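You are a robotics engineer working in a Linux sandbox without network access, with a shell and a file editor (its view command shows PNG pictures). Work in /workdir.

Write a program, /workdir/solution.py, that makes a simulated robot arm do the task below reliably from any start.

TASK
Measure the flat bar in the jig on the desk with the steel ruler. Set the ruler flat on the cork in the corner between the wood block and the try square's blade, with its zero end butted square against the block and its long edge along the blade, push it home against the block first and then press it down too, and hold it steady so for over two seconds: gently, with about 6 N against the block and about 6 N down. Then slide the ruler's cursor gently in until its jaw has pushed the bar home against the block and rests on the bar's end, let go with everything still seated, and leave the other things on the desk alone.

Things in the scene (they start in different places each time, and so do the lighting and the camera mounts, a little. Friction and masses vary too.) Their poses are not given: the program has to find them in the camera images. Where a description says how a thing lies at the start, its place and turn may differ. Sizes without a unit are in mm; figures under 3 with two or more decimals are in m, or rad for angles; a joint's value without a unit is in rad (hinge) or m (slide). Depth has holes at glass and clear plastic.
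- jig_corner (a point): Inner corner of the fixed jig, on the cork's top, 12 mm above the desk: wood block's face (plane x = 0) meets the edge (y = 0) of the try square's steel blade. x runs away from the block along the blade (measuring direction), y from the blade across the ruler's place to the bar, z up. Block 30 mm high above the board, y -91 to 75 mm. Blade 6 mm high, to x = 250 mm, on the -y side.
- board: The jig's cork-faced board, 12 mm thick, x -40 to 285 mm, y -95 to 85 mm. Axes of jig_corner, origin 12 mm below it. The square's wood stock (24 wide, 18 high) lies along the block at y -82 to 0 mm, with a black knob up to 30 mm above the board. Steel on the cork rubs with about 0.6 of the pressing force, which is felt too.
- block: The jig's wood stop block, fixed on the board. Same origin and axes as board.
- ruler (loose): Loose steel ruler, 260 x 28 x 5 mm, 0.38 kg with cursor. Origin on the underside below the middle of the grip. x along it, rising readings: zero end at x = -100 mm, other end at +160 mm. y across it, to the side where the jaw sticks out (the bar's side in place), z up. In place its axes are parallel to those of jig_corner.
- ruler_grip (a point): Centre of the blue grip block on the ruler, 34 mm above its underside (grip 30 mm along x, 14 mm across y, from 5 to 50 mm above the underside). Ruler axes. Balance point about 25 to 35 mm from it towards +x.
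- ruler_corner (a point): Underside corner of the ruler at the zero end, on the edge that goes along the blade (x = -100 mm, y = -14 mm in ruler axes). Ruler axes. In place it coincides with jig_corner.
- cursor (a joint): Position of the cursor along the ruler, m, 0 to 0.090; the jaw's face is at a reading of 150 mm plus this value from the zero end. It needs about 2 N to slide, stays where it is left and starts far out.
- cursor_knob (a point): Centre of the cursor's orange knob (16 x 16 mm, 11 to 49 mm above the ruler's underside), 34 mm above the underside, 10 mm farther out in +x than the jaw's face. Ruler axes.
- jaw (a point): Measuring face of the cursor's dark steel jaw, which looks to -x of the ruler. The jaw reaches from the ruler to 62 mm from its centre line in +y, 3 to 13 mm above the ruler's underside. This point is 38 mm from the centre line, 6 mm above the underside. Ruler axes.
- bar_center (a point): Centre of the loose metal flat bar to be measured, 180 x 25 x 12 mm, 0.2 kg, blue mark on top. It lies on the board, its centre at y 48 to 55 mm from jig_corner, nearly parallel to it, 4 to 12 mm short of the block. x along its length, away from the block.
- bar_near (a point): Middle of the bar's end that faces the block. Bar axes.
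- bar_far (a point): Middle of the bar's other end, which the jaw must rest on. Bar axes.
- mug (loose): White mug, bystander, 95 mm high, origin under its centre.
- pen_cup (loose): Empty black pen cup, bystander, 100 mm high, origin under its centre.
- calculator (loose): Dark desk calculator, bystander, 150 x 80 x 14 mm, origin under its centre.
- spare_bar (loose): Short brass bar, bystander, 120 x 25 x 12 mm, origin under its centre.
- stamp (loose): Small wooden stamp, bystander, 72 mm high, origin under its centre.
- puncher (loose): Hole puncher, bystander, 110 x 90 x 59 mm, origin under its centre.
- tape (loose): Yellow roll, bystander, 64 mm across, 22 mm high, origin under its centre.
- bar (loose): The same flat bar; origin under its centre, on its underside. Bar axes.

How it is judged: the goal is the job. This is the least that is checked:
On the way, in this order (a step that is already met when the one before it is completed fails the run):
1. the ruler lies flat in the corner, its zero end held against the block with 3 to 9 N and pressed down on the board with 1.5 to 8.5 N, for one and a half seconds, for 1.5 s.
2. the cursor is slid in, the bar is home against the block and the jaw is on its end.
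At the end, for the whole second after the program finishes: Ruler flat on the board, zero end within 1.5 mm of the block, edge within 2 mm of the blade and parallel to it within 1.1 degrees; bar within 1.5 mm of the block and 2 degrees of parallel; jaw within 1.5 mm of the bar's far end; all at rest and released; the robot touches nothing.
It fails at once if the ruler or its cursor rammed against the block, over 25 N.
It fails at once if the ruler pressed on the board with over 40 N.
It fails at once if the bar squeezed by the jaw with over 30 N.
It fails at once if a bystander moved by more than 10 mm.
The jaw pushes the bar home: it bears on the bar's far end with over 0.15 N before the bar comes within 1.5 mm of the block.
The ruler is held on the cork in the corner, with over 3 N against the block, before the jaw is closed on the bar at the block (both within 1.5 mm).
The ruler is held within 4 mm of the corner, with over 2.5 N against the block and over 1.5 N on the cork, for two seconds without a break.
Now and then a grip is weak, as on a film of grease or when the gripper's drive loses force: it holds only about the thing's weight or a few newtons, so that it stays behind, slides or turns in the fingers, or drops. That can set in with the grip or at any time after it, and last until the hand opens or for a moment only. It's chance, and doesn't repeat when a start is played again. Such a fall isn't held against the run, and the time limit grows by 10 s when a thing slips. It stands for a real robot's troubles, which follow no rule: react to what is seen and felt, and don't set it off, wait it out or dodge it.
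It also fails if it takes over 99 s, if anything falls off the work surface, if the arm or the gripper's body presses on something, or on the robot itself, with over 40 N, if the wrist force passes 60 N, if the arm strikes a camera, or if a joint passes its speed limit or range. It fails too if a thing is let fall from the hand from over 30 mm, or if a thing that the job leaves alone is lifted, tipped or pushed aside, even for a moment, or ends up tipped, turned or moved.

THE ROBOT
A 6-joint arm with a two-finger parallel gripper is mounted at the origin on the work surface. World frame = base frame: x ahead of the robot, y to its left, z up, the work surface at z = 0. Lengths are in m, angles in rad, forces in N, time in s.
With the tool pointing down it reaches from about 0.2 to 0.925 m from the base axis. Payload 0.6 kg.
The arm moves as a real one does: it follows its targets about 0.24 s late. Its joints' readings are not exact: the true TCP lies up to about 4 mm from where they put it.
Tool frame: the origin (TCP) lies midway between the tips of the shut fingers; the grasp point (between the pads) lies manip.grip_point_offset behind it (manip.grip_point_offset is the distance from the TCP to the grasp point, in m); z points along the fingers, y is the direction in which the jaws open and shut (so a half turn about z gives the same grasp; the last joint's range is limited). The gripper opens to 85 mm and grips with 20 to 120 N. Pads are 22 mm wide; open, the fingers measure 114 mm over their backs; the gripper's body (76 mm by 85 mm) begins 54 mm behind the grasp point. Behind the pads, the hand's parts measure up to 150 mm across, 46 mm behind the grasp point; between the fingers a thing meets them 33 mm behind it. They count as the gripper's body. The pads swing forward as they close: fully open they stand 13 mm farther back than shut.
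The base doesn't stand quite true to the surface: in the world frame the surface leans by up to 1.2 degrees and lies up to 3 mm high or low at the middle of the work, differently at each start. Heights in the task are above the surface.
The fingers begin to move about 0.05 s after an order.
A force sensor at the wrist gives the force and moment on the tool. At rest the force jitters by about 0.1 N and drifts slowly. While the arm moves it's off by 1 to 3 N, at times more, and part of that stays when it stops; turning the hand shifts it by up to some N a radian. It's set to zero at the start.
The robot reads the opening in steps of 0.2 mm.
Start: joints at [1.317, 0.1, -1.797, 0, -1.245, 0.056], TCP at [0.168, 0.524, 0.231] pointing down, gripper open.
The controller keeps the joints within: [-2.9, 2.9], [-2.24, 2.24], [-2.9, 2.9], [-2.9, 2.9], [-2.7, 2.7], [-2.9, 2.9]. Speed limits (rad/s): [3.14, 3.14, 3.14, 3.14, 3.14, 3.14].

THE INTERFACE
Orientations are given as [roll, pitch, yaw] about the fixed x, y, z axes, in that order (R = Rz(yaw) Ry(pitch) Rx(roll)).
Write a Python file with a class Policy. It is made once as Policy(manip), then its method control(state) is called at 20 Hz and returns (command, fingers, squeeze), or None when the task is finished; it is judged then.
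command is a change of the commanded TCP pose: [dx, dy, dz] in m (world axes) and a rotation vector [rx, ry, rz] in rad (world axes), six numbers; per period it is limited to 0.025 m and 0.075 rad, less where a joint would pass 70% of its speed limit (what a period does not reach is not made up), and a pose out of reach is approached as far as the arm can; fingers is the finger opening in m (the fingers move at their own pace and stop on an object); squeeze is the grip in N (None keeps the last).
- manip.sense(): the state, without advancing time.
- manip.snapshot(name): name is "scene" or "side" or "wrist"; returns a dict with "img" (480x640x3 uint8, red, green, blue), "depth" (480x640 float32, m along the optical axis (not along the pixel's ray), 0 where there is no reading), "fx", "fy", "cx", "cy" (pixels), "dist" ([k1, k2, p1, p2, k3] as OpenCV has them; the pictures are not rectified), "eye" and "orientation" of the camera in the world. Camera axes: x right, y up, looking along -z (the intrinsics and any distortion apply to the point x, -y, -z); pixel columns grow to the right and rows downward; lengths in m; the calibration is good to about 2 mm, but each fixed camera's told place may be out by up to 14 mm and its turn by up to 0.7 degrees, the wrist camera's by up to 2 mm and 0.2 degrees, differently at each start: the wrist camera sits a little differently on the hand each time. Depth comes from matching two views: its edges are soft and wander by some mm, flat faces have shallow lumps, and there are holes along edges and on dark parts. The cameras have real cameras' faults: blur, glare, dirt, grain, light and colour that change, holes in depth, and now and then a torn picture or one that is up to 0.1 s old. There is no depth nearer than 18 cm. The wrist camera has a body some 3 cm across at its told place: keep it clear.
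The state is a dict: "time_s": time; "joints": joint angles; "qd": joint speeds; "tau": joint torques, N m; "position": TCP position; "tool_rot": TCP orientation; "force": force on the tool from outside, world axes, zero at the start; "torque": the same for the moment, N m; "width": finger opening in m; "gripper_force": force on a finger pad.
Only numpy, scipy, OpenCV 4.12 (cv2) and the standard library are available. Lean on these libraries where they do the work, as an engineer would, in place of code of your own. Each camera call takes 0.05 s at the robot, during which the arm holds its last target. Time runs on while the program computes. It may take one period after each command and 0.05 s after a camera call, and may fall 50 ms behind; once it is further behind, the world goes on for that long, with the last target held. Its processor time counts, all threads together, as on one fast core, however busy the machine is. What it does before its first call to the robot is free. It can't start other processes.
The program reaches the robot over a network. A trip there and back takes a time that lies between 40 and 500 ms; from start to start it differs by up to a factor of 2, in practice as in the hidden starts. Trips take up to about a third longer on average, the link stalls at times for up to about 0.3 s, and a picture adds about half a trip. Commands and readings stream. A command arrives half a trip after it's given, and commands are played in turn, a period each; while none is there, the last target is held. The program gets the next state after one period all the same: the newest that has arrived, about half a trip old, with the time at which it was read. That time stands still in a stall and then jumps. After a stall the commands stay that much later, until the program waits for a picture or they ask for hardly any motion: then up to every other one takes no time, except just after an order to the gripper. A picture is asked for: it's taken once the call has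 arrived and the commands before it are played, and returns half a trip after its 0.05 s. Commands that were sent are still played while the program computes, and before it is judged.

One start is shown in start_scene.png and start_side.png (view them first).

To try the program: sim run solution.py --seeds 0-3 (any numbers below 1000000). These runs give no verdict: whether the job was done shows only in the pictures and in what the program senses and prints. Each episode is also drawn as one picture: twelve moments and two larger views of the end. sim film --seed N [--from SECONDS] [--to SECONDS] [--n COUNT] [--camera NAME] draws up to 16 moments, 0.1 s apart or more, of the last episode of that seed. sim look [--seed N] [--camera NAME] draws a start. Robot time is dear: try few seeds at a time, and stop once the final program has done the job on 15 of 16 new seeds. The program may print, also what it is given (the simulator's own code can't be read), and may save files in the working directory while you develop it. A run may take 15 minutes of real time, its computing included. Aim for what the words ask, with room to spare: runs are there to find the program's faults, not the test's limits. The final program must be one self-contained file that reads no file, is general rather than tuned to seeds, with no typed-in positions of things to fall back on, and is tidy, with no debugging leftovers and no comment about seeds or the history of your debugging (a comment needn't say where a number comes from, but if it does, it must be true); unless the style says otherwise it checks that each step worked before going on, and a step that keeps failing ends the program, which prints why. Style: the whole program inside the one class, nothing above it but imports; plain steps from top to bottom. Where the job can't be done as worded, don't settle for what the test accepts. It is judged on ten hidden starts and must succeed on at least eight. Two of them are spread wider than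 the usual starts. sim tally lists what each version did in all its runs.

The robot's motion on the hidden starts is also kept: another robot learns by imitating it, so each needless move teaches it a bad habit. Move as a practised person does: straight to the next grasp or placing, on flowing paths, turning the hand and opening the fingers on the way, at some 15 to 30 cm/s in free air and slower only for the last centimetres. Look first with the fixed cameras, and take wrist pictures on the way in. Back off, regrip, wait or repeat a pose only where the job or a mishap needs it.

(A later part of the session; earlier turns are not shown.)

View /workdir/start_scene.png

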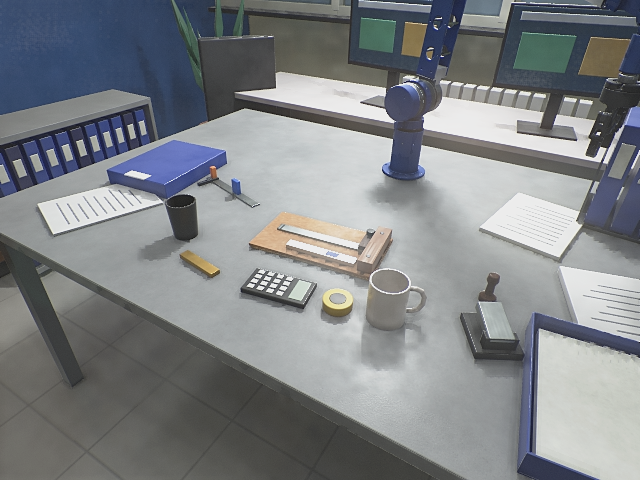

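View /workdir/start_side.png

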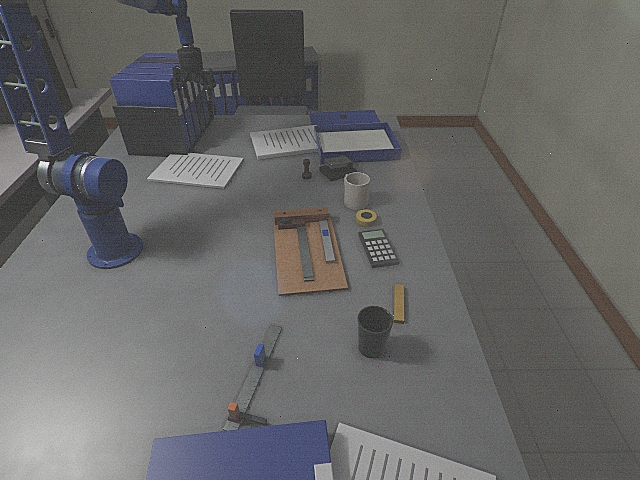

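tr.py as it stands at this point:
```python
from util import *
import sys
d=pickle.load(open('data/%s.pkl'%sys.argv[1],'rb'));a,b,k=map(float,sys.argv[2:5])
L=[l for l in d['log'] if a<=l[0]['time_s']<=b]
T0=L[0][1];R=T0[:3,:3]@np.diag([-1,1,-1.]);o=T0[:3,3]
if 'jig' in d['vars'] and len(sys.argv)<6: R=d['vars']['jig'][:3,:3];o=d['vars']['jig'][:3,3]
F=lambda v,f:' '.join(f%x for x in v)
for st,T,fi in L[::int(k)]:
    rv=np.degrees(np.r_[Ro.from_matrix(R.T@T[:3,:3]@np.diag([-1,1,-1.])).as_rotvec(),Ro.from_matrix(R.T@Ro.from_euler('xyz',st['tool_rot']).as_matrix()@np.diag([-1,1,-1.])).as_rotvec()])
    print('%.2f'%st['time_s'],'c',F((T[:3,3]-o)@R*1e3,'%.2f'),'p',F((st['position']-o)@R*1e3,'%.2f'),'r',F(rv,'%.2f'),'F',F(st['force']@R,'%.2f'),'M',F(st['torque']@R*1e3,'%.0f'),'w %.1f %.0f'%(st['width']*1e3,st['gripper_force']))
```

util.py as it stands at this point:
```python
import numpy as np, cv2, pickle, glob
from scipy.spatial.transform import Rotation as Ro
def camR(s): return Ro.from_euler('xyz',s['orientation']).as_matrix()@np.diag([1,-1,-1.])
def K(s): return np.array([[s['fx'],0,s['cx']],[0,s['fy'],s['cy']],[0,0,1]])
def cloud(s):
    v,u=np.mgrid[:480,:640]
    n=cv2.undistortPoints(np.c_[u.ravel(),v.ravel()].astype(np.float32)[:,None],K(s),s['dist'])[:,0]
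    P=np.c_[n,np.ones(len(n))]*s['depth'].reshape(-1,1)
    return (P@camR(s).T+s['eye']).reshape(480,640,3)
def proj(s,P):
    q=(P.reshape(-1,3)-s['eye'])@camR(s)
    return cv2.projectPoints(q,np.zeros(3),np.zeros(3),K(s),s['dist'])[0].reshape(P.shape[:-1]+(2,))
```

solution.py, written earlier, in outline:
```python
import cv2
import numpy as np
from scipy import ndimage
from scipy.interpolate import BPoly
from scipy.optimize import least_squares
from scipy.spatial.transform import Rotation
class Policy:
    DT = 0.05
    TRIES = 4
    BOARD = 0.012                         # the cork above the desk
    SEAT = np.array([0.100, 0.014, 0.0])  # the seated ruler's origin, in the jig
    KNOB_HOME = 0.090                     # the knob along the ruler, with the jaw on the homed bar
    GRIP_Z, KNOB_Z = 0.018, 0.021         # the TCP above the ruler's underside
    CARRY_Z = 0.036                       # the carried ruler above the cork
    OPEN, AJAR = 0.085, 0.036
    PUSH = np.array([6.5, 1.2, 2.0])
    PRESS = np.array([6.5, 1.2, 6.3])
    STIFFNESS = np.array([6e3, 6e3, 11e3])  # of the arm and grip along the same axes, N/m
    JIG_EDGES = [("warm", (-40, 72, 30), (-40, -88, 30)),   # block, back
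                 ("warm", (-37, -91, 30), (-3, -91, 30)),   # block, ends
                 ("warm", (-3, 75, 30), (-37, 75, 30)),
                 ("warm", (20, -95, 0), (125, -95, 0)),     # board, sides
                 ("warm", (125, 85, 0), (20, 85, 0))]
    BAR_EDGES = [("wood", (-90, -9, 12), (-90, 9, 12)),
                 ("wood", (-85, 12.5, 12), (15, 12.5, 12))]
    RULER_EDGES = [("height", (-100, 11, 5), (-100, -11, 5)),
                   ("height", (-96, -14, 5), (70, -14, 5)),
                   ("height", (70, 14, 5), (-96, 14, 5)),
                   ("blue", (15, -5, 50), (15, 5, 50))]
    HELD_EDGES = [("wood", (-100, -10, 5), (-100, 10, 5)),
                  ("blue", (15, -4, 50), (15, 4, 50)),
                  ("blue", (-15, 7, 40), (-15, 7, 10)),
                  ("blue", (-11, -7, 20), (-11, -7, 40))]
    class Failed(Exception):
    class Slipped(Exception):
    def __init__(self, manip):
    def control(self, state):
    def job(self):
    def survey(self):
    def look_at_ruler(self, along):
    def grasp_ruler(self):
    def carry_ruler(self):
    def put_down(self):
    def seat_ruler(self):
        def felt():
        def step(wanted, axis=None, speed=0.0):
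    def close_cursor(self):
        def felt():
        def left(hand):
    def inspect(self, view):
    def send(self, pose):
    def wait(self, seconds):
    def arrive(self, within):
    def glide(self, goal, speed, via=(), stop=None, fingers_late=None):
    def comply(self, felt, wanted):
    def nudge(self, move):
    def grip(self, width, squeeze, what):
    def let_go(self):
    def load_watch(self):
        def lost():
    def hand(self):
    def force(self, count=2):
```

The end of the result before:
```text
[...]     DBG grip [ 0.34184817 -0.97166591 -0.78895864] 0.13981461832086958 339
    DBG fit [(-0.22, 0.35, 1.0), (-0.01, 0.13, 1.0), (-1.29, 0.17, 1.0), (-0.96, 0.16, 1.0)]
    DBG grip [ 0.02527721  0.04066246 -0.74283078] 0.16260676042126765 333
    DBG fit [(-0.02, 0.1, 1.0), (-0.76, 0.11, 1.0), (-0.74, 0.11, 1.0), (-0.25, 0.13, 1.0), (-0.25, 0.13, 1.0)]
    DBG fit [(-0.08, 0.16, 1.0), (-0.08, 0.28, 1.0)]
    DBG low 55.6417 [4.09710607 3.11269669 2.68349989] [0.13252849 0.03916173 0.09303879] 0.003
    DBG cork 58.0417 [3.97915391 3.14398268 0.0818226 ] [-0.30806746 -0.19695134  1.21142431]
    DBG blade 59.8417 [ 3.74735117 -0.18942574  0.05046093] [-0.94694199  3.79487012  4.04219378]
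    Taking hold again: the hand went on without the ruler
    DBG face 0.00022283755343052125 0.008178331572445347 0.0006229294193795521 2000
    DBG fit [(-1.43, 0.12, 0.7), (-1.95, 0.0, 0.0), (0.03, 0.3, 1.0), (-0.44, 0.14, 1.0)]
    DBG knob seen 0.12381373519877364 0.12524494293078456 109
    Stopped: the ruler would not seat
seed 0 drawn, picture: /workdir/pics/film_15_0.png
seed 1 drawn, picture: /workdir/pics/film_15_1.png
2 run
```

```bash
cd /workdir; python3 tr.py a_0 9 22 4; echo; python3 tr.py a_1 5.5 10 2
```

View /workdir/pics/film_15_0.png

```text
9.16 c 108.79 17.83 57.41 p 108.93 17.99 58.13 r -0.54 -0.11 0.90 -0.55 -0.04 0.85 F 0.06 -0.07 -3.63 M 22 141 -1 w 12.8 80
9.36 c 106.47 17.06 54.92 p 108.51 17.92 58.11 r -0.54 -0.11 0.90 -0.55 -0.04 0.87 F 0.03 -0.17 -3.68 M 16 141 5 w 12.8 80
9.56 c 104.22 16.34 46.49 p 107.38 17.79 57.52 r -0.37 -0.08 0.62 -0.52 -0.03 0.88 F 0.08 0.02 -3.57 M 5 132 -1 w 12.8 80
9.76 c 103.30 16.12 36.53 p 105.02 17.69 54.22 r -0.05 -0.02 0.09 -0.44 0.01 0.84 F 0.09 0.14 -3.37 M 19 144 -4 w 12.8 80
9.96 c 102.80 16.07 26.98 p 103.45 16.51 46.10 r -0.01 -0.01 0.03 -0.31 0.05 0.50 F 0.10 -0.37 -3.79 M 7 126 -6 w 12.8 80
10.16 c 102.53 16.06 21.72 p 102.62 16.08 36.59 r -0.01 -0.01 0.03 -0.12 0.07 0.17 F -0.40 -0.30 -3.97 M -7 146 -7 w 12.8 80
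10.36 c 102.49 16.06 21.11 p 102.20 16.00 28.00 r -0.01 -0.01 0.03 -0.05 0.06 0.05 F 0.29 0.02 -3.75 M 3 153 -1 w 12.8 80
10.56 c 102.49 16.06 21.11 p 101.98 15.98 23.42 r -0.01 -0.01 0.03 -0.03 0.06 0.03 F -0.07 -0.13 -3.66 M -2 147 0 w 12.8 80
10.75 c 102.49 16.06 21.11 p 101.85 16.12 22.28 r -0.01 -0.01 0.03 -0.00 0.07 0.03 F 0.01 -0.21 -3.51 M 8 138 -0 w 12.8 80
10.96 c 102.49 16.06 21.11 p 101.84 16.10 21.94 r -0.01 -0.01 0.03 -0.00 0.07 0.03 F -0.04 -0.04 -3.63 M -5 147 -6 w 12.8 80
11.15 c 102.49 16.06 20.88 p 101.85 16.08 21.82 r -0.01 -0.01 0.03 -0.01 0.07 0.03 F -0.05 -0.11 -3.73 M 4 140 2 w 12.8 80
11.36 c 102.49 16.06 20.66 p 101.86 16.06 21.71 r -0.01 -0.01 0.03 -0.01 0.07 0.03 F -0.02 -0.20 -3.59 M 2 149 8 w 12.8 80
11.55 c 102.49 16.06 20.43 p 101.86 16.06 21.53 r -0.01 -0.01 0.03 -0.01 0.07 0.03 F -0.18 -0.04 -3.57 M -0 141 3 w 12.8 80
11.76 c 102.49 16.06 20.20 p 101.86 16.05 21.28 r -0.01 -0.01 0.03 -0.01 0.06 0.03 F -0.05 -0.12 -3.58 M -3 131 0 w 12.8 80
11.96 c 102.49 16.06 19.97 p 101.87 16.04 21.05 r -0.01 -0.01 0.03 -0.01 0.07 0.03 F -0.06 0.07 -3.67 M -7 144 -0 w 12.8 80
12.16 c 102.49 16.06 19.75 p 101.87 16.04 20.84 r -0.01 -0.01 0.03 -0.01 0.06 0.03 F -0.18 -0.10 -3.66 M 12 142 9 w 12.8 80
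12.35 c 102.49 16.06 19.52 p 101.86 16.05 20.63 r -0.01 -0.01 0.03 -0.01 0.06 0.03 F -0.10 0.03 -3.69 M 5 142 -6 w 12.8 80
12.56 c 102.49 16.06 19.29 p 101.86 16.06 20.40 r -0.01 -0.01 0.03 -0.01 0.06 0.03 F -0.11 -0.10 -3.63 M 8 127 7 w 12.8 80
12.76 c 102.49 16.06 19.07 p 101.85 16.07 20.16 r -0.01 -0.01 0.03 -0.01 0.07 0.03 F -0.05 -0.05 -3.48 M 6 149 0 w 12.8 80
12.95 c 102.49 16.06 18.84 p 101.87 16.06 19.93 r -0.01 -0.01 0.03 -0.01 0.06 0.03 F -0.04 -0.12 -3.61 M -0 154 9 w 12.8 80
13.16 c 102.49 16.06 18.61 p 101.88 16.06 19.70 r -0.01 -0.01 0.03 -0.01 0.06 0.03 F -0.01 0.00 -3.55 M 9 144 -4 w 12.8 80
13.35 c 102.49 16.06 18.38 p 101.87 16.06 19.49 r -0.01 -0.01 0.03 -0.01 0.06 0.03 F -0.04 0.00 -3.47 M 6 144 4 w 12.8 80
13.56 c 102.49 16.06 18.16 p 101.87 16.07 19.28 r -0.01 -0.01 0.03 -0.01 0.06 0.03 F 0.00 -0.17 -3.31 M -3 112 3 w 12.8 80
13.75 c 102.49 16.06 17.93 p 101.84 16.09 19.12 r -0.01 -0.01 0.03 -0.01 0.06 0.03 F -0.05 -0.54 -2.31 M -60 56 -22 w 12.8 80
13.96 c 102.49 15.61 17.94 p 101.82 16.14 19.12 r -0.01 -0.01 0.03 -0.00 0.06 0.03 F 0.33 -1.30 0.46 M -165 -10 -18 w 12.8 80
14.15 c 102.49 15.16 18.00 p 101.78 16.26 19.09 r -0.01 -0.01 0.03 0.02 0.08 0.03 F 0.34 -1.60 2.31 M -223 -58 -32 w 12.8 80
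14.36 c 102.49 14.70 18.12 p 101.78 16.24 19.06 r -0.01 -0.01 0.03 0.03 0.07 0.04 F 1.46 -1.65 6.64 M -189 -222 -30 w 12.8 81
14.56 c 102.49 14.25 18.29 p 101.76 16.22 19.06 r -0.01 -0.01 0.03 0.07 0.07 0.04 F 1.64 -0.46 5.58 M 12 -243 -32 w 12.8 81
14.75 c 102.50 13.79 18.41 p 101.74 16.11 19.05 r -0.01 -0.01 0.03 0.13 0.09 0.05 F 0.92 1.54 3.14 M 429 -129 0 w 12.8 81
14.95 c 102.50 13.34 18.50 p 101.62 15.12 19.06 r -0.01 -0.01 0.03 0.11 0.08 0.08 F -0.06 1.60 2.52 M 433 39 38 w 12.8 81
15.16 c 102.50 12.88 18.59 p 101.69 13.99 19.08 r -0.01 -0.01 0.03 0.03 0.07 0.06 F -0.23 1.41 2.40 M 429 67 47 w 12.8 81
15.36 c 102.50 12.43 18.66 p 101.79 13.31 19.08 r -0.01 -0.01 0.03 -0.00 0.07 0.02 F -0.27 2.15 1.35 M 522 118 -20 w 12.8 81
15.56 c 102.38 12.11 18.70 p 101.82 13.07 19.08 r -0.01 -0.01 0.03 0.02 0.08 -0.02 F -0.37 3.85 -1.17 M 853 133 -122 w 12.8 80
15.75 c 101.93 12.26 18.68 p 101.84 13.02 19.10 r -0.01 -0.01 0.03 0.07 0.10 -0.01 F -0.21 6.08 -3.74 M 1278 78 -122 w 12.8 80
15.96 c 101.47 12.46 18.63 p 101.82 12.98 19.11 r -0.01 -0.01 0.03 0.08 0.11 -0.03 F 0.80 6.62 -3.94 M 1413 -108 -79 w 12.8 80
16.16 c 101.02 12.67 18.59 p 101.74 12.97 19.13 r -0.01 -0.01 0.03 0.09 0.10 -0.03 F 1.06 6.88 -3.57 M 1472 -136 -67 w 12.8 80
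16.36 c 100.56 12.89 18.54 p 101.48 12.98 19.18 r -0.01 -0.01 0.03 0.10 0.10 -0.04 F 1.10 6.98 -3.67 M 1465 -134 -71 w 12.8 80
16.56 c 100.11 13.09 18.50 p 101.03 12.99 19.26 r -0.01 -0.01 0.03 0.11 0.10 -0.03 F 1.04 5.89 -3.56 M 1267 -66 -75 w 12.8 80
16.76 c 99.66 13.26 18.46 p 100.63 12.98 19.17 r -0.01 -0.01 0.03 0.09 0.09 -0.03 F 0.80 5.43 -3.31 M 1185 -82 -92 w 12.8 80
16.96 c 99.20 13.42 18.43 p 100.22 13.00 19.08 r -0.01 -0.01 0.03 0.06 0.08 -0.03 F 1.00 5.16 -3.08 M 1124 -122 -96 w 12.8 80
17.15 c 98.75 13.56 18.41 p 99.86 13.01 19.06 r -0.01 -0.01 0.03 0.04 0.07 -0.03 F 1.27 4.55 -2.33 M 1021 -161 -107 w 12.8 80
17.36 c 98.29 13.66 18.40 p 99.08 13.04 19.08 r -0.01 -0.01 0.03 -0.03 0.04 0.00 F 1.51 3.22 -0.96 M 752 -132 -139 w 12.8 80
17.56 c 97.98 13.72 18.43 p 98.35 13.07 19.08 r -0.01 -0.01 0.03 -0.06 0.04 0.02 F 1.76 1.79 0.59 M 471 -198 -152 w 12.8 80
17.75 c 97.80 13.71 18.49 p 97.80 13.12 19.07 r -0.01 -0.01 0.03 -0.08 0.04 0.04 F 1.86 0.62 1.99 M 242 -231 -119 w 12.8 81
17.96 c 97.62 13.68 18.57 p 97.47 13.20 19.07 r -0.01 -0.01 0.03 -0.07 0.04 0.05 F 1.83 -0.12 2.75 M 83 -234 -78 w 12.8 81
18.16 c 97.45 13.62 18.66 p 97.26 13.25 19.07 r -0.01 -0.01 0.03 -0.07 0.04 0.05 F 1.80 -0.31 2.66 M 41 -227 -45 w 12.8 81
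18.35 c 97.27 13.56 18.75 p 97.08 13.27 19.06 r -0.01 -0.01 0.03 -0.06 0.05 0.04 F 1.68 -0.49 2.21 M -17 -223 -29 w 12.8 81
18.55 c 97.09 13.49 18.82 p 96.85 13.34 19.07 r -0.01 -0.01 0.03 -0.04 0.06 0.04 F 1.34 -0.26 1.09 M 15 -168 -16 w 12.8 81
18.75 c 96.89 13.45 18.85 p 96.66 13.31 19.06 r -0.01 -0.01 0.03 -0.03 0.06 0.03 F 0.98 0.10 -0.48 M 76 -106 -14 w 12.8 80
18.96 c 96.67 13.41 18.86 p 96.44 13.27 19.09 r -0.01 -0.01 0.03 -0.03 0.06 0.03 F 0.68 0.31 -1.69 M 111 -48 -23 w 12.8 80
19.16 c 96.45 13.38 18.85 p 96.20 13.24 19.11 r -0.01 -0.01 0.03 -0.03 0.07 0.01 F 0.41 0.48 -2.99 M 136 -10 -35 w 12.8 80
19.36 c 96.22 13.35 18.81 p 95.97 13.22 19.18 r -0.01 -0.01 0.03 -0.03 0.07 0.01 F 0.35 0.34 -3.73 M 130 54 -45 w 12.8 80
19.55 c 96.00 13.32 18.77 p 95.74 13.24 19.29 r -0.01 -0.01 0.03 -0.03 0.07 0.02 F 0.24 0.45 -3.80 M 106 92 -36 w 12.8 80
19.76 c 95.77 13.29 18.72 p 95.49 13.23 19.35 r -0.01 -0.01 0.03 -0.02 0.08 0.02 F 0.06 0.43 -3.83 M 107 126 -52 w 12.8 80
19.96 c 95.54 13.26 18.68 p 95.25 13.22 19.40 r -0.01 -0.01 0.03 -0.02 0.08 0.02 F 0.07 0.36 -3.58 M 85 123 -36 w 12.8 80
20.16 c 95.31 13.23 18.63 p 95.01 13.23 19.46 r -0.01 -0.01 0.03 -0.01 0.08 0.02 F 0.02 0.40 -3.78 M 82 128 -43 w 12.8 80
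20.36 c 95.09 13.19 18.59 p 94.79 13.21 19.43 r -0.01 -0.01 0.03 -0.01 0.08 0.01 F -0.00 0.29 -3.64 M 92 135 -41 w 12.8 80
20.55 c 94.86 13.17 18.55 p 94.60 13.21 19.35 r -0.01 -0.01 0.03 -0.01 0.08 0.01 F 0.16 0.53 -3.69 M 125 118 -49 w 12.8 80
20.76 c 94.75 13.16 18.52 p 94.44 13.20 19.28 r -0.01 -0.01 0.03 -0.01 0.07 0.02 F 0.13 0.87 -3.61 M 160 101 -80 w 12.8 80
20.96 c 94.74 13.16 19.37 p 94.03 13.60 19.57 r -0.01 -0.01 0.03 0.03 0.07 0.06 F -0.02 0.01 0.09 M 10 -10 4 w 28.6 0
21.16 c 98.91 15.73 38.43 p 93.92 13.61 19.61 r -0.01 -0.01 0.03 0.04 0.07 0.06 F 0.04 -0.06 -0.08 M 0 -17 9 w 36.1 0
21.36 c 130.33 34.80 70.17 p 94.79 12.73 24.35 r -0.01 -0.01 -0.53 -0.14 -0.01 0.09 F -0.37 -0.40 -0.13 M -5 9 4 w 36.1 0
21.55 c 175.09 61.91 89.85 p 105.51 20.56 46.37 r -0.01 -0.01 -2.66 -0.05 0.07 0.05 F -0.96 -1.60 0.13 M -24 27 -8 w 36.1 0
21.76 c 221.78 90.17 102.30 p 138.87 42.44 73.60 r -0.01 -0.01 -4.62 0.10 0.11 -1.11 F -1.01 -0.23 0.78 M -12 17 -4 w 36.1 0
21.96 c 269.12 118.80 110.93 p 181.53 68.80 92.87 r -0.01 -0.01 -4.96 0.20 0.13 -3.04 F -1.15 0.08 0.43 M 4 4 -3 w 59.0 0

5.54 c 477.54 -183.65 74.29 p 494.12 -184.83 106.50 r -0.22 -0.15 -13.49 -0.41 -0.12 -13.75 F 0.06 0.89 0.60 M 27 -35 2 w 38.3 0
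5.64 c 475.02 -183.49 58.50 p 490.22 -184.76 100.97 r -0.04 -0.17 -13.31 -0.42 -0.11 -13.74 F -0.14 0.91 -0.01 M 20 -14 -6 w 36.1 0
5.74 c 473.85 -183.41 42.55 p 485.64 -184.34 92.87 r 0.06 -0.17 -13.22 -0.34 -0.18 -13.64 F -0.74 0.40 0.34 M 17 -4 -3 w 36.1 0
5.84 c 473.45 -183.37 27.62 p 481.32 -183.79 81.10 r 0.06 -0.17 -13.22 -0.22 -0.21 -13.49 F -0.32 0.71 0.35 M 24 5 -11 w 36.1 0
5.94 c 473.39 -183.35 16.23 p 477.86 -183.47 66.71 r 0.06 -0.17 -13.22 -0.11 -0.17 -13.37 F -0.47 0.23 -0.14 M 13 16 -5 w 36.1 0
6.04 c 473.41 -183.35 9.68 p 475.72 -183.35 51.50 r 0.06 -0.17 -13.22 -0.05 -0.14 -13.30 F 0.07 0.42 0.40 M 24 4 -11 w 36.1 0
6.14 c 473.41 -183.35 7.43 p 474.52 -183.36 37.01 r 0.06 -0.17 -13.22 -0.02 -0.11 -13.26 F -0.68 0.78 -0.01 M 9 -4 -7 w 36.1 0
6.24 c 473.41 -183.35 7.26 p 473.85 -183.45 24.98 r 0.06 -0.17 -13.22 -0.01 -0.09 -13.24 F -0.77 0.46 0.09 M 17 1 -4 w 36.1 0
6.34 c 473.41 -183.35 7.26 p 473.55 -183.52 16.65 r 0.06 -0.17 -13.22 -0.00 -0.09 -13.23 F -0.48 0.05 -0.63 M 14 -8 -3 w 36.1 0
6.45 c 473.41 -183.35 7.26 p 473.50 -183.44 11.79 r 0.06 -0.17 -13.22 0.03 -0.11 -13.23 F -0.23 0.62 -0.36 M 11 4 5 w 36.1 0
6.54 c 473.41 -183.35 7.26 p 473.60 -183.28 9.95 r 0.06 -0.17 -13.22 0.06 -0.14 -13.22 F -0.42 0.49 -0.06 M 14 -2 -8 w 36.1 0
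6.64 c 473.41 -183.35 7.26 p 473.66 -183.19 8.99 r 0.06 -0.17 -13.22 0.09 -0.16 -13.22 F -0.25 0.47 0.04 M 28 6 4 w 36.1 0
6.74 c 473.41 -183.35 7.26 p 473.64 -183.17 8.45 r 0.06 -0.17 -13.22 0.09 -0.17 -13.22 F -0.21 0.50 0.17 M 16 -12 -2 w 36.1 0
6.84 c 473.41 -183.35 7.26 p 473.56 -183.20 8.11 r 0.06 -0.17 -13.22 0.09 -0.16 -13.22 F -0.37 0.42 -0.16 M 22 -9 1 w 26.4 0
6.94 c 473.41 -183.35 7.26 p 473.68 -183.09 8.14 r 0.06 -0.17 -13.22 0.11 -0.18 -13.22 F -0.02 0.51 0.37 M 19 -28 -30 w 12.8 80
7.04 c 473.41 -183.35 7.33 p 473.72 -183.06 8.14 r 0.06 -0.17 -13.22 0.11 -0.18 -13.22 F -0.28 -0.37 5.11 M -101 -11 -20 w 12.8 80
7.14 c 473.40 -183.38 9.54 p 473.71 -183.05 8.14 r 0.06 -0.17 -13.22 0.11 -0.18 -13.22 F -0.09 -0.35 5.06 M -118 -38 -24 w 12.8 80
7.24 c 473.36 -183.49 17.18 p 473.68 -183.05 7.97 r 0.06 -0.17 -13.22 0.11 -0.18 -13.22 F -0.11 0.44 2.30 M 48 -50 -22 w 13.6 23
7.34 c 473.11 -183.48 31.54 p 473.66 -183.06 7.95 r 0.06 -0.17 -13.22 0.11 -0.17 -13.22 F 0.31 0.77 1.56 M 109 -137 -23 w 13.8 21
7.44 c 467.81 -177.68 48.63 p 472.63 -183.89 8.70 r 0.06 -0.17 -13.22 -0.04 -0.03 -13.22 F -0.32 0.59 -2.05 M 88 -47 12 w 13.8 20
7.54 c 453.29 -162.21 53.60 p 471.63 -184.73 14.08 r 0.06 -0.17 -13.07 -0.15 0.08 -13.22 F -0.28 0.19 -2.15 M 112 -46 6 w 13.8 17
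7.64 c 437.73 -146.71 54.91 p 471.03 -183.72 25.75 r 0.04 -0.17 -12.55 -0.14 0.05 -13.25 F 0.01 -1.34 -1.25 M -153 -22 -40 w 13.6 13
7.75 c 437.73 -146.71 54.91 p 466.86 -176.69 39.68 r 0.04 -0.17 -12.55 0.04 -0.14 -13.27 F 0.79 -0.77 0.75 M -28 -31 -5 w 10.8 0
7.84 c 437.73 -146.71 54.91 p 458.51 -166.19 47.87 r 0.04 -0.17 -12.55 0.16 -0.24 -13.07 F -1.00 0.15 0.91 M 40 -6 -8 w 0.2 0
7.93 c 437.73 -146.71 54.91 p 449.30 -156.53 52.09 r 0.04 -0.17 -12.55 0.18 -0.23 -12.75 F -0.33 0.72 0.64 M 47 37 -9 w 0.0 0
8.04 c 437.73 -146.71 54.91 p 442.82 -150.18 54.17 r 0.04 -0.17 -12.55 0.14 -0.21 -12.54 F -0.68 0.42 -0.12 M 36 12 -8 w 0.0 0
8.14 c 437.73 -146.71 54.91 p 439.89 -148.07 54.56 r 0.04 -0.17 -12.55 0.08 -0.16 -12.51 F -0.44 0.66 0.16 M 15 2 -6 w 0.0 0
8.54 c 437.73 -146.71 54.91 p 438.04 -147.04 55.06 r 0.04 -0.17 -12.55 0.04 -0.13 -12.59 F -0.33 0.36 -0.09 M 4 3 -9 w 0.0 0
8.65 c 437.73 -146.71 54.91 p 437.94 -146.94 55.13 r 0.04 -0.17 -12.55 0.04 -0.13 -12.58 F -0.29 0.36 -0.06 M 18 -13 -13 w 3.5 0
8.75 c 437.73 -146.71 54.91 p 437.87 -146.84 55.16 r 0.04 -0.17 -12.55 0.04 -0.13 -12.57 F -0.22 0.45 0.10 M 15 -17 -12 w 18.2 0
8.85 c 437.73 -146.72 55.58 p 437.79 -146.77 55.19 r 0.04 -0.17 -12.55 0.04 -0.13 -12.56 F -0.28 0.43 -0.01 M 24 1 -4 w 33.3 0
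8.95 c 437.77 -146.80 60.20 p 437.76 -146.71 55.20 r 0.04 -0.17 -12.55 0.04 -0.13 -12.56 F -0.27 0.38 -0.04 M 20 -1 -2 w 36.1 0
9.05 c 438.26 -147.05 71.19 p 437.68 -146.73 55.28 r 0.04 -0.17 -12.55 0.04 -0.13 -12.56 F -0.22 0.46 -0.07 M 29 -14 -15 w 36.1 0
9.15 c 440.54 -147.67 88.42 p 437.36 -147.05 56.08 r 0.05 -0.15 -12.53 -0.01 -0.10 -12.56 F -0.17 0.56 -0.03 M 15 -14 -11 w 36.1 0
9.25 c 445.43 -148.71 105.06 p 436.93 -147.52 59.66 r 0.05 -0.15 -12.52 -0.07 -0.04 -12.56 F -0.43 0.77 -0.46 M 8 0 -5 w 36.1 0
9.35 c 450.44 -149.66 114.80 p 437.48 -147.27 68.56 r 0.05 -0.15 -12.52 -0.07 -0.05 -12.50 F -0.15 0.15 -0.47 M 19 19 -9 w 45.6 0
9.45 c 453.09 -150.14 118.56 p 439.86 -147.09 82.15 r 0.05 -0.15 -12.52 -0.00 -0.10 -12.45 F -1.03 0.31 -0.25 M 23 -0 -13 w 60.3 0
9.56 c 453.50 -150.21 119.08 p 444.34 -147.39 97.46 r 0.05 -0.15 -12.52 0.11 -0.18 -12.46 F -0.69 0.92 0.52 M 20 -12 -6 w 75.5 0
9.65 c 453.50 -150.21 119.08 p 448.16 -148.10 107.20 r 0.05 -0.15 -12.52 0.15 -0.22 -12.49 F 0.19 0.56 0.41 M 11 -11 -1 w 84.8 0
9.75 c 453.50 -150.21 119.08 p 450.93 -149.07 113.36 r 0.05 -0.15 -12.52 0.12 -0.19 -12.52 F -0.22 0.42 0.58 M 9 -10 -1 w 85.0 0
9.85 c 453.50 -150.21 119.08 p 452.24 -149.83 116.21 r 0.05 -0.15 -12.52 0.07 -0.14 -12.54 F -0.22 0.32 0.19 M 10 -11 -10 w 85.0 0
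9.95 c 453.51 -150.24 119.04 p 452.77 -150.19 117.50 r 0.05 -0.15 -12.52 0.03 -0.10 -12.53 F -0.32 0.31 -0.23 M 15 -14 -18 w 85.0 0
```

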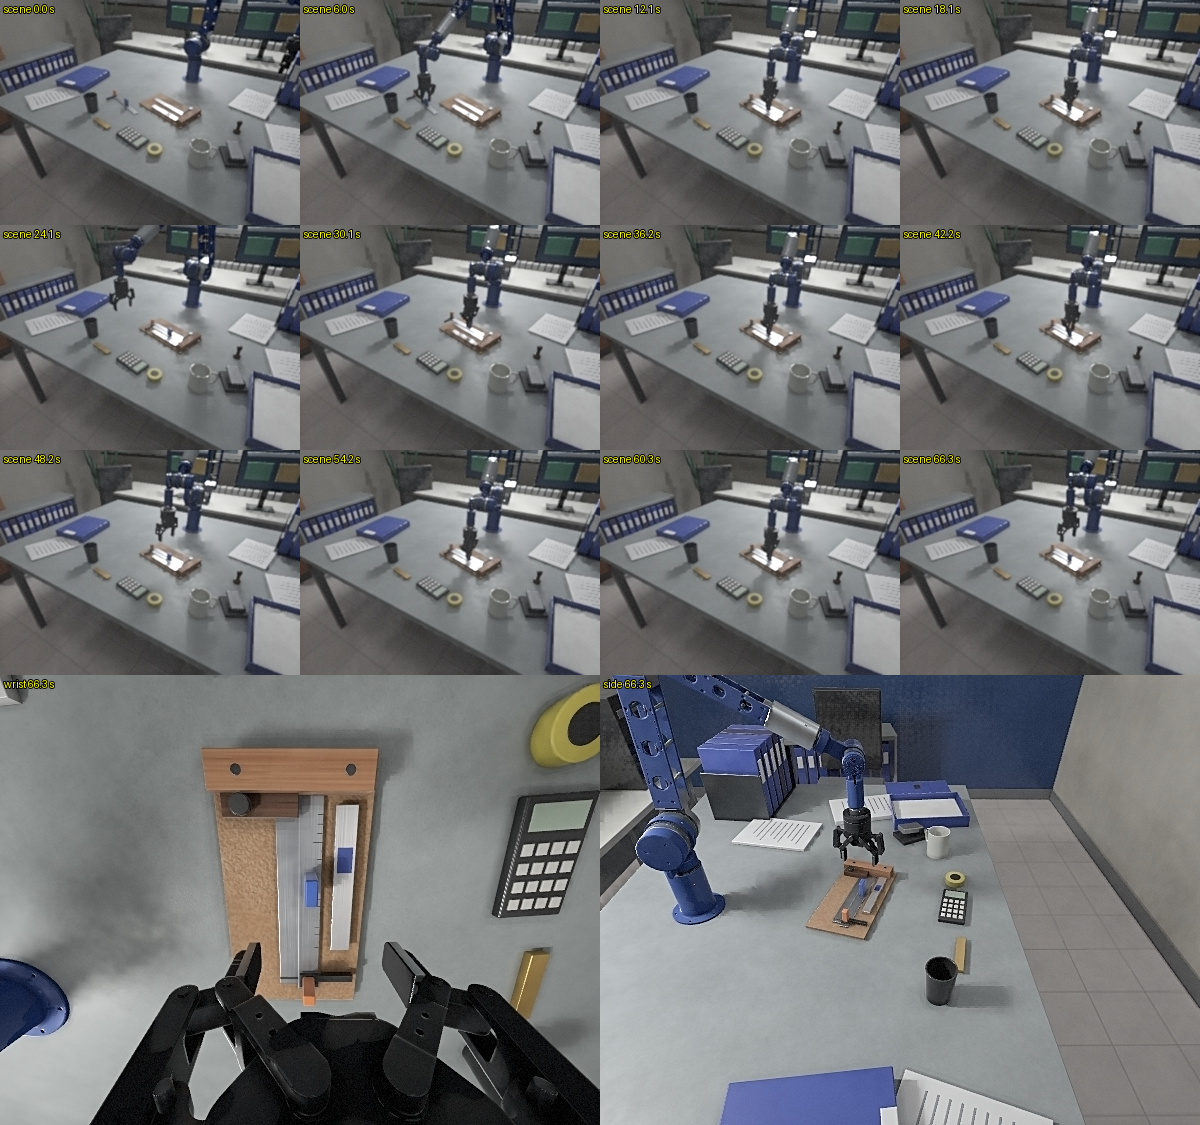

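```bash
cd /workdir; cat > t3.py <<'E'
from util import *
from solution import Policy
import solution
solution.print=lambda *a:None
np.set_printoptions(precision=2,suppress=True,linewidth=200)
class M:
    def snapshot(s,n): return s.next
    def sense(s): return s.next['state']
for k in range(2):
    d=pickle.load(open('data/a_%d.pkl'%k,'rb'));m=M();p=Policy(m);J=d['vars']['jig']
    for q in d['pics']:
        l=p.local(J,q['state']['position'])
        if q['name']!='wrist' or abs(l[0]-.11)>.03: continue
        m.next=q;v=p.look('wrist');p.jig=J;p.measure_jig(v);o=[]
        for e,f in (([("warm",(24,-18,18),(24,-6,18))],0),([("warm",(-40,72,30),(-40,-88,30))],0),([("warm",(120,-26,6),(30,-26,6))],1),([("warm",(0,-55,30),(0,-5,30))],0)):
            T,_=p.fit_edges(v,p.jig,e,(f,),(10,4));o.append(p.local(p.jig,T[:3,3])[f]*1e3)
        print(l*1e3,np.array(o))
    L=d['log'];on=False
    for st,T,fi in L:
        z=p.local(J,st['position'])[2]
        if fi==0 and z>.024:
            if not on: print('\nt',st['time_s'],end=': ')
            print(int(st['torque']@T[:3,1]*1e3),end=' ')
        on=fi==0 and z>.024
    print()
E
python3 t3.py; python3 tr.py a_0 43.5 48 2
```

```text
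[109.28  18.04  58.15] [-4.32 -0.   -0.81 -3.92]
[117.06  14.15 128.12] [-4.39 -0.   -1.01 -4.02]
[102.08  13.57  64.58] [-4.53  0.01 -0.91 -3.97]
[109.11  13.52 117.7 ] [-4.36  0.   -1.03 -4.05]
[108.76  17.03  55.52] [-4.38 -0.   -0.87 -4.01]
[108.86  17.08  55.66] [-4.21  0.02 -0.89 -3.99]
[123.67  17.07 117.85] [-4.33 -0.   -0.9  -4.02]
[108.15  16.87  55.33] [-4.5  -0.01 -0.81 -3.92]
[112.87  15.68 117.92] [-4.24 -0.02 -1.1  -4.02]

t 7.2833: 117 91 80 62 74 91 95 119 115 128 118 124 132 125 126 135 119 113 132 129 143 160 159 180 206 197 208 220 210 190 175 162 153 140 139 142 143 140 125 140 140 132 143 130 134 144 128 148 140 125 137 155 143 146 144 148 139 153 148 151 148 
t 29.1: 200 108 13 127 154 171 147 135 127 118 139 131 140 153 155 140 138 146 147 147 147 147 155 139 132 135 131 136 136 144 160 140 128 138 122 138 134 150 156 149 141 145 137 141 
t 45.7833: -16 -9 -16 -6 38 66 75 -10 -19 -10 -24 -19 -18 
t 50.9417: 114 138 152 151 173 174 178 124 120 114 110 124 138 138 133 150 144 140 146 154 132 119 139 136 158 140 128 138 154 144 145 139 145 145 136 152 143 154 155 
[111.42  18.45  54.37] [-4.81  0.   -0.31 -4.67]
[124.96  14.44 107.04] [-4.66 -0.01 -0.43 -4.64]
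[116.34  17.96  43.44] [-4.37 -0.01 -0.29 -4.77]
[110.54  14.66 117.58] [-4.64 -0.   -0.59 -4.64]
[110.39  16.59  54.73] [-4.81 -0.01 -0.42 -4.64]
[110.68  17.05  55.33] [-4.77 -0.01 -0.36 -4.59]
[110.2   13.99 117.29] [-4.95  0.   -0.44 -4.4 ]

t 7.6417: -54 -82 -36 -54 2 36 46 33 19 21 5 
t 12.7583: 73 31 21 26 78 154 208 234 220 208 186 172 165 147 139 143 147 129 105 108 70 66 66 68 80 84 102 110 118 118 136 130 155 147 141 138 141 142 141 148 131 139 139 134 151 147 153 144 143 158 159 189 186 200 232 224 207 200 180 169 172 163 162 149 138 138 147 147 143 132 135 141 141 149 131 137 142 153 145 138 146 152 141 143 152 153 142 150 150 
t 36.15: 28 190 240 233 139 107 86 102 107 108 124 140 138 146 137 143 145 151 134 124 120 133 130 127 143 142 162 160 153 146 154 146 152 144 153 148 145 
t 52.3333: 28 40 67 171 194 126 91 100 116 123 133 134 149 134 145 141 136 148 151 145 145 141 140 142 152 144 148 137 133 152 140 140 137 143 143 134 143 132 138 145 146 128 143 148 149 147 141 148 147 155 145 154 144 151 
43.53 c 98.34 13.84 88.41 p 108.43 14.11 117.70 r -0.02 0.01 -0.03 0.04 0.11 -0.08 F 0.12 -0.19 0.37 M 4 -10 -10 w 47.2 0
43.63 c 96.31 13.86 72.59 p 105.96 14.90 114.28 r -0.02 0.02 -0.02 0.13 0.15 -0.09 F 0.15 0.27 0.64 M 3 -9 14 w 36.1 0
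43.73 c 95.33 13.86 56.62 p 102.80 15.00 106.41 r -0.02 0.02 -0.02 0.13 0.14 -0.06 F -0.34 -0.48 0.69 M 2 -5 -10 w 36.1 0
43.83 c 94.95 13.86 41.25 p 100.10 14.69 95.67 r -0.02 0.02 -0.02 0.07 0.10 -0.02 F -0.30 0.15 0.61 M 15 5 -7 w 36.1 0
43.88 c 94.86 13.86 28.95 p 98.88 14.50 89.07 r -0.02 0.02 -0.02 0.04 0.07 -0.00 F 0.27 0.56 0.50 M 16 -9 -10 w 36.1 0
44.03 c 94.84 13.86 21.37 p 95.99 14.17 66.44 r -0.02 0.02 -0.02 -0.03 0.06 0.01 F 0.05 0.13 0.44 M 15 -4 -3 w 36.1 0
44.13 c 94.84 13.86 18.35 p 95.35 13.63 53.86 r -0.02 0.02 -0.02 -0.11 0.03 0.00 F -0.45 -0.35 -0.02 M -18 -3 3 w 36.1 0
44.23 c 94.84 13.86 17.98 p 94.69 13.91 44.03 r -0.02 0.02 -0.02 -0.06 0.07 -0.00 F -0.32 0.44 0.33 M 6 -10 5 w 36.1 0
44.33 c 94.84 13.86 17.98 p 94.40 14.07 35.46 r -0.02 0.02 -0.02 -0.02 0.09 -0.01 F 0.02 -0.41 -0.21 M -0 -10 1 w 36.1 0
44.43 c 94.84 13.86 17.98 p 94.41 13.82 27.30 r -0.02 0.02 -0.02 -0.05 0.08 -0.02 F -0.71 -0.49 -0.30 M 3 -8 2 w 36.1 0
44.53 c 94.84 13.86 17.98 p 94.37 13.76 22.88 r -0.02 0.02 -0.02 -0.05 0.08 -0.02 F -0.34 0.08 0.08 M 1 -5 -0 w 36.1 0
44.63 c 94.84 13.86 17.98 p 94.27 13.90 20.80 r -0.02 0.02 -0.02 -0.02 0.09 -0.02 F 0.27 0.18 0.01 M -4 -15 -3 w 36.1 0
44.73 c 94.84 13.86 17.98 p 94.18 14.02 19.93 r -0.02 0.02 -0.02 0.00 0.11 -0.02 F 0.02 -0.02 -0.02 M 3 -11 -10 w 36.1 0
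44.83 c 94.84 13.86 17.98 p 94.15 14.02 19.38 r -0.02 0.02 -0.02 0.01 0.11 -0.02 F 0.01 -0.14 0.16 M -0 -14 9 w 36.1 0
44.93 c 94.84 13.86 17.98 p 94.13 13.99 19.09 r -0.02 0.02 -0.02 0.01 0.11 -0.02 F -0.28 -0.07 0.02 M -10 -6 1 w 36.1 0
45.02 c 94.84 13.86 17.98 p 94.15 13.94 18.92 r -0.02 0.02 -0.02 0.00 0.11 -0.02 F -0.07 0.02 0.06 M 11 -12 2 w 25.1 0
45.13 c 94.84 13.86 17.98 p 94.09 14.04 18.97 r -0.02 0.02 -0.02 0.00 0.11 -0.04 F 1.16 -0.30 7.00 M 152 -274 -50 w 12.8 81
45.23 c 94.84 13.86 18.04 p 94.09 14.02 18.96 r -0.02 0.02 -0.02 0.00 0.11 -0.05 F 1.25 -1.16 5.29 M -117 -218 -60 w 12.8 81
45.33 c 94.82 13.85 19.82 p 94.09 14.00 18.92 r -0.02 0.02 -0.02 0.00 0.11 -0.05 F 0.33 -0.92 3.07 M -96 -62 -85 w 12.8 80
45.43 c 94.73 13.81 26.01 p 94.07 14.00 18.85 r -0.02 0.02 -0.02 0.00 0.12 -0.05 F 0.20 -0.85 2.66 M -73 -23 -65 w 13.2 49
45.53 c 94.59 13.74 37.63 p 94.08 13.99 18.85 r -0.02 0.02 -0.01 0.00 0.12 -0.04 F 0.08 -0.64 2.42 M -52 -28 -78 w 13.2 47
45.56 c 95.25 13.78 52.79 p 94.08 13.98 18.84 r -0.03 0.01 0.01 0.00 0.11 -0.04 F 0.03 -0.35 1.97 M -2 -3 -77 w 13.2 47
45.73 c 104.53 15.26 56.66 p 94.51 12.98 21.88 r -0.03 0.01 0.01 -0.12 0.06 -0.03 F -0.20 2.06 -3.06 M 512 -3 -138 w 13.2 43
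45.83 c 110.41 16.55 55.29 p 94.36 12.99 27.03 r -0.03 0.01 0.01 -0.13 0.07 -0.03 F 0.20 1.97 -2.79 M 368 -9 -129 w 13.2 36
45.93 c 109.71 16.88 54.92 p 94.21 12.87 34.82 r -0.03 0.01 0.01 -0.15 0.07 -0.02 F -0.12 0.47 -3.16 M 287 -6 -97 w 12.8 40
46.02 c 109.71 16.88 54.92 p 95.32 12.97 43.85 r -0.03 0.01 0.01 -0.15 0.08 0.05 F -0.42 -0.03 -2.60 M -47 67 -37 w 12.1 46
46.13 c 109.71 16.88 54.92 p 99.91 14.52 51.21 r -0.03 0.01 0.01 -0.01 0.12 0.09 F -0.12 -0.49 0.28 M -19 -10 -7 w 8.0 0
46.23 c 109.71 16.88 54.92 p 104.28 16.09 54.29 r -0.03 0.01 0.01 0.06 0.11 0.05 F 0.09 -0.08 0.45 M 12 -10 -9 w 0.0 0
46.33 c 109.71 16.88 54.92 p 106.85 16.68 55.12 r -0.03 0.01 0.01 0.03 0.10 0.00 F 0.09 -0.20 -0.27 M -3 -19 -11 w 0.0 0
46.43 c 109.71 16.88 54.92 p 108.08 16.91 55.33 r -0.03 0.01 0.01 -0.00 0.09 -0.01 F -0.30 -0.08 -0.23 M 6 -19 11 w 0.0 0
46.88 c 109.71 16.88 54.92 p 108.88 17.12 55.72 r -0.03 0.01 0.01 -0.00 0.09 0.02 F -0.09 -0.15 0.06 M 17 -0 -0 w 0.0 0
46.97 c 109.71 16.88 54.92 p 108.94 17.05 55.69 r -0.03 0.01 0.01 -0.01 0.09 0.02 F -0.17 -0.16 -0.04 M -12 -4 2 w 8.4 0
47.08 c 109.70 16.88 54.99 p 108.99 16.96 55.63 r -0.03 0.01 0.01 -0.02 0.08 0.02 F -0.02 -0.19 0.12 M 4 12 -4 w 24.6 0
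47.17 c 109.68 16.86 57.15 p 109.05 16.91 55.60 r -0.03 0.01 0.01 -0.02 0.08 0.02 F -0.15 -0.08 0.18 M 5 -19 4 w 35.9 0
47.27 c 109.78 16.83 64.63 p 109.08 16.90 55.60 r -0.03 0.00 0.01 -0.02 0.08 0.01 F -0.24 -0.15 -0.01 M 3 -1 -6 w 36.1 0
47.38 c 110.78 16.80 78.63 p 109.16 16.70 55.89 r -0.02 -0.01 0.00 -0.05 0.07 0.01 F -0.32 -0.08 0.02 M 18 3 6 w 36.1 0
47.47 c 114.27 16.86 96.65 p 109.49 16.01 57.38 r -0.01 -0.02 -0.01 -0.13 0.03 0.01 F -0.05 -0.26 -0.54 M 3 -18 1 w 36.1 0
47.58 c 119.33 17.03 109.73 p 109.73 15.80 63.68 r -0.01 -0.02 -0.01 -0.17 0.03 -0.00 F 0.32 -0.09 -0.53 M 7 -2 4 w 38.5 0
47.67 c 123.15 17.17 116.16 p 110.49 16.23 74.91 r -0.01 -0.02 -0.01 -0.13 0.06 -0.00 F -0.42 -0.23 -0.64 M -3 6 6 w 53.0 0
47.77 c 124.41 17.22 117.91 p 112.78 17.07 89.07 r -0.01 -0.02 -0.01 -0.02 0.08 0.01 F -0.44 0.13 0.22 M 12 -5 11 w 67.5 0
47.88 c 124.45 17.22 117.96 p 116.20 17.68 101.67 r -0.01 -0.02 -0.01 0.08 0.11 -0.00 F -1.13 0.40 -0.06 M -5 -2 -5 w 80.9 0
47.98 c 124.45 17.22 117.96 p 119.51 17.77 110.09 r -0.01 -0.02 -0.01 0.10 0.11 -0.02 F -0.47 0.30 0.22 M 16 -16 11 w 85.0 0
```

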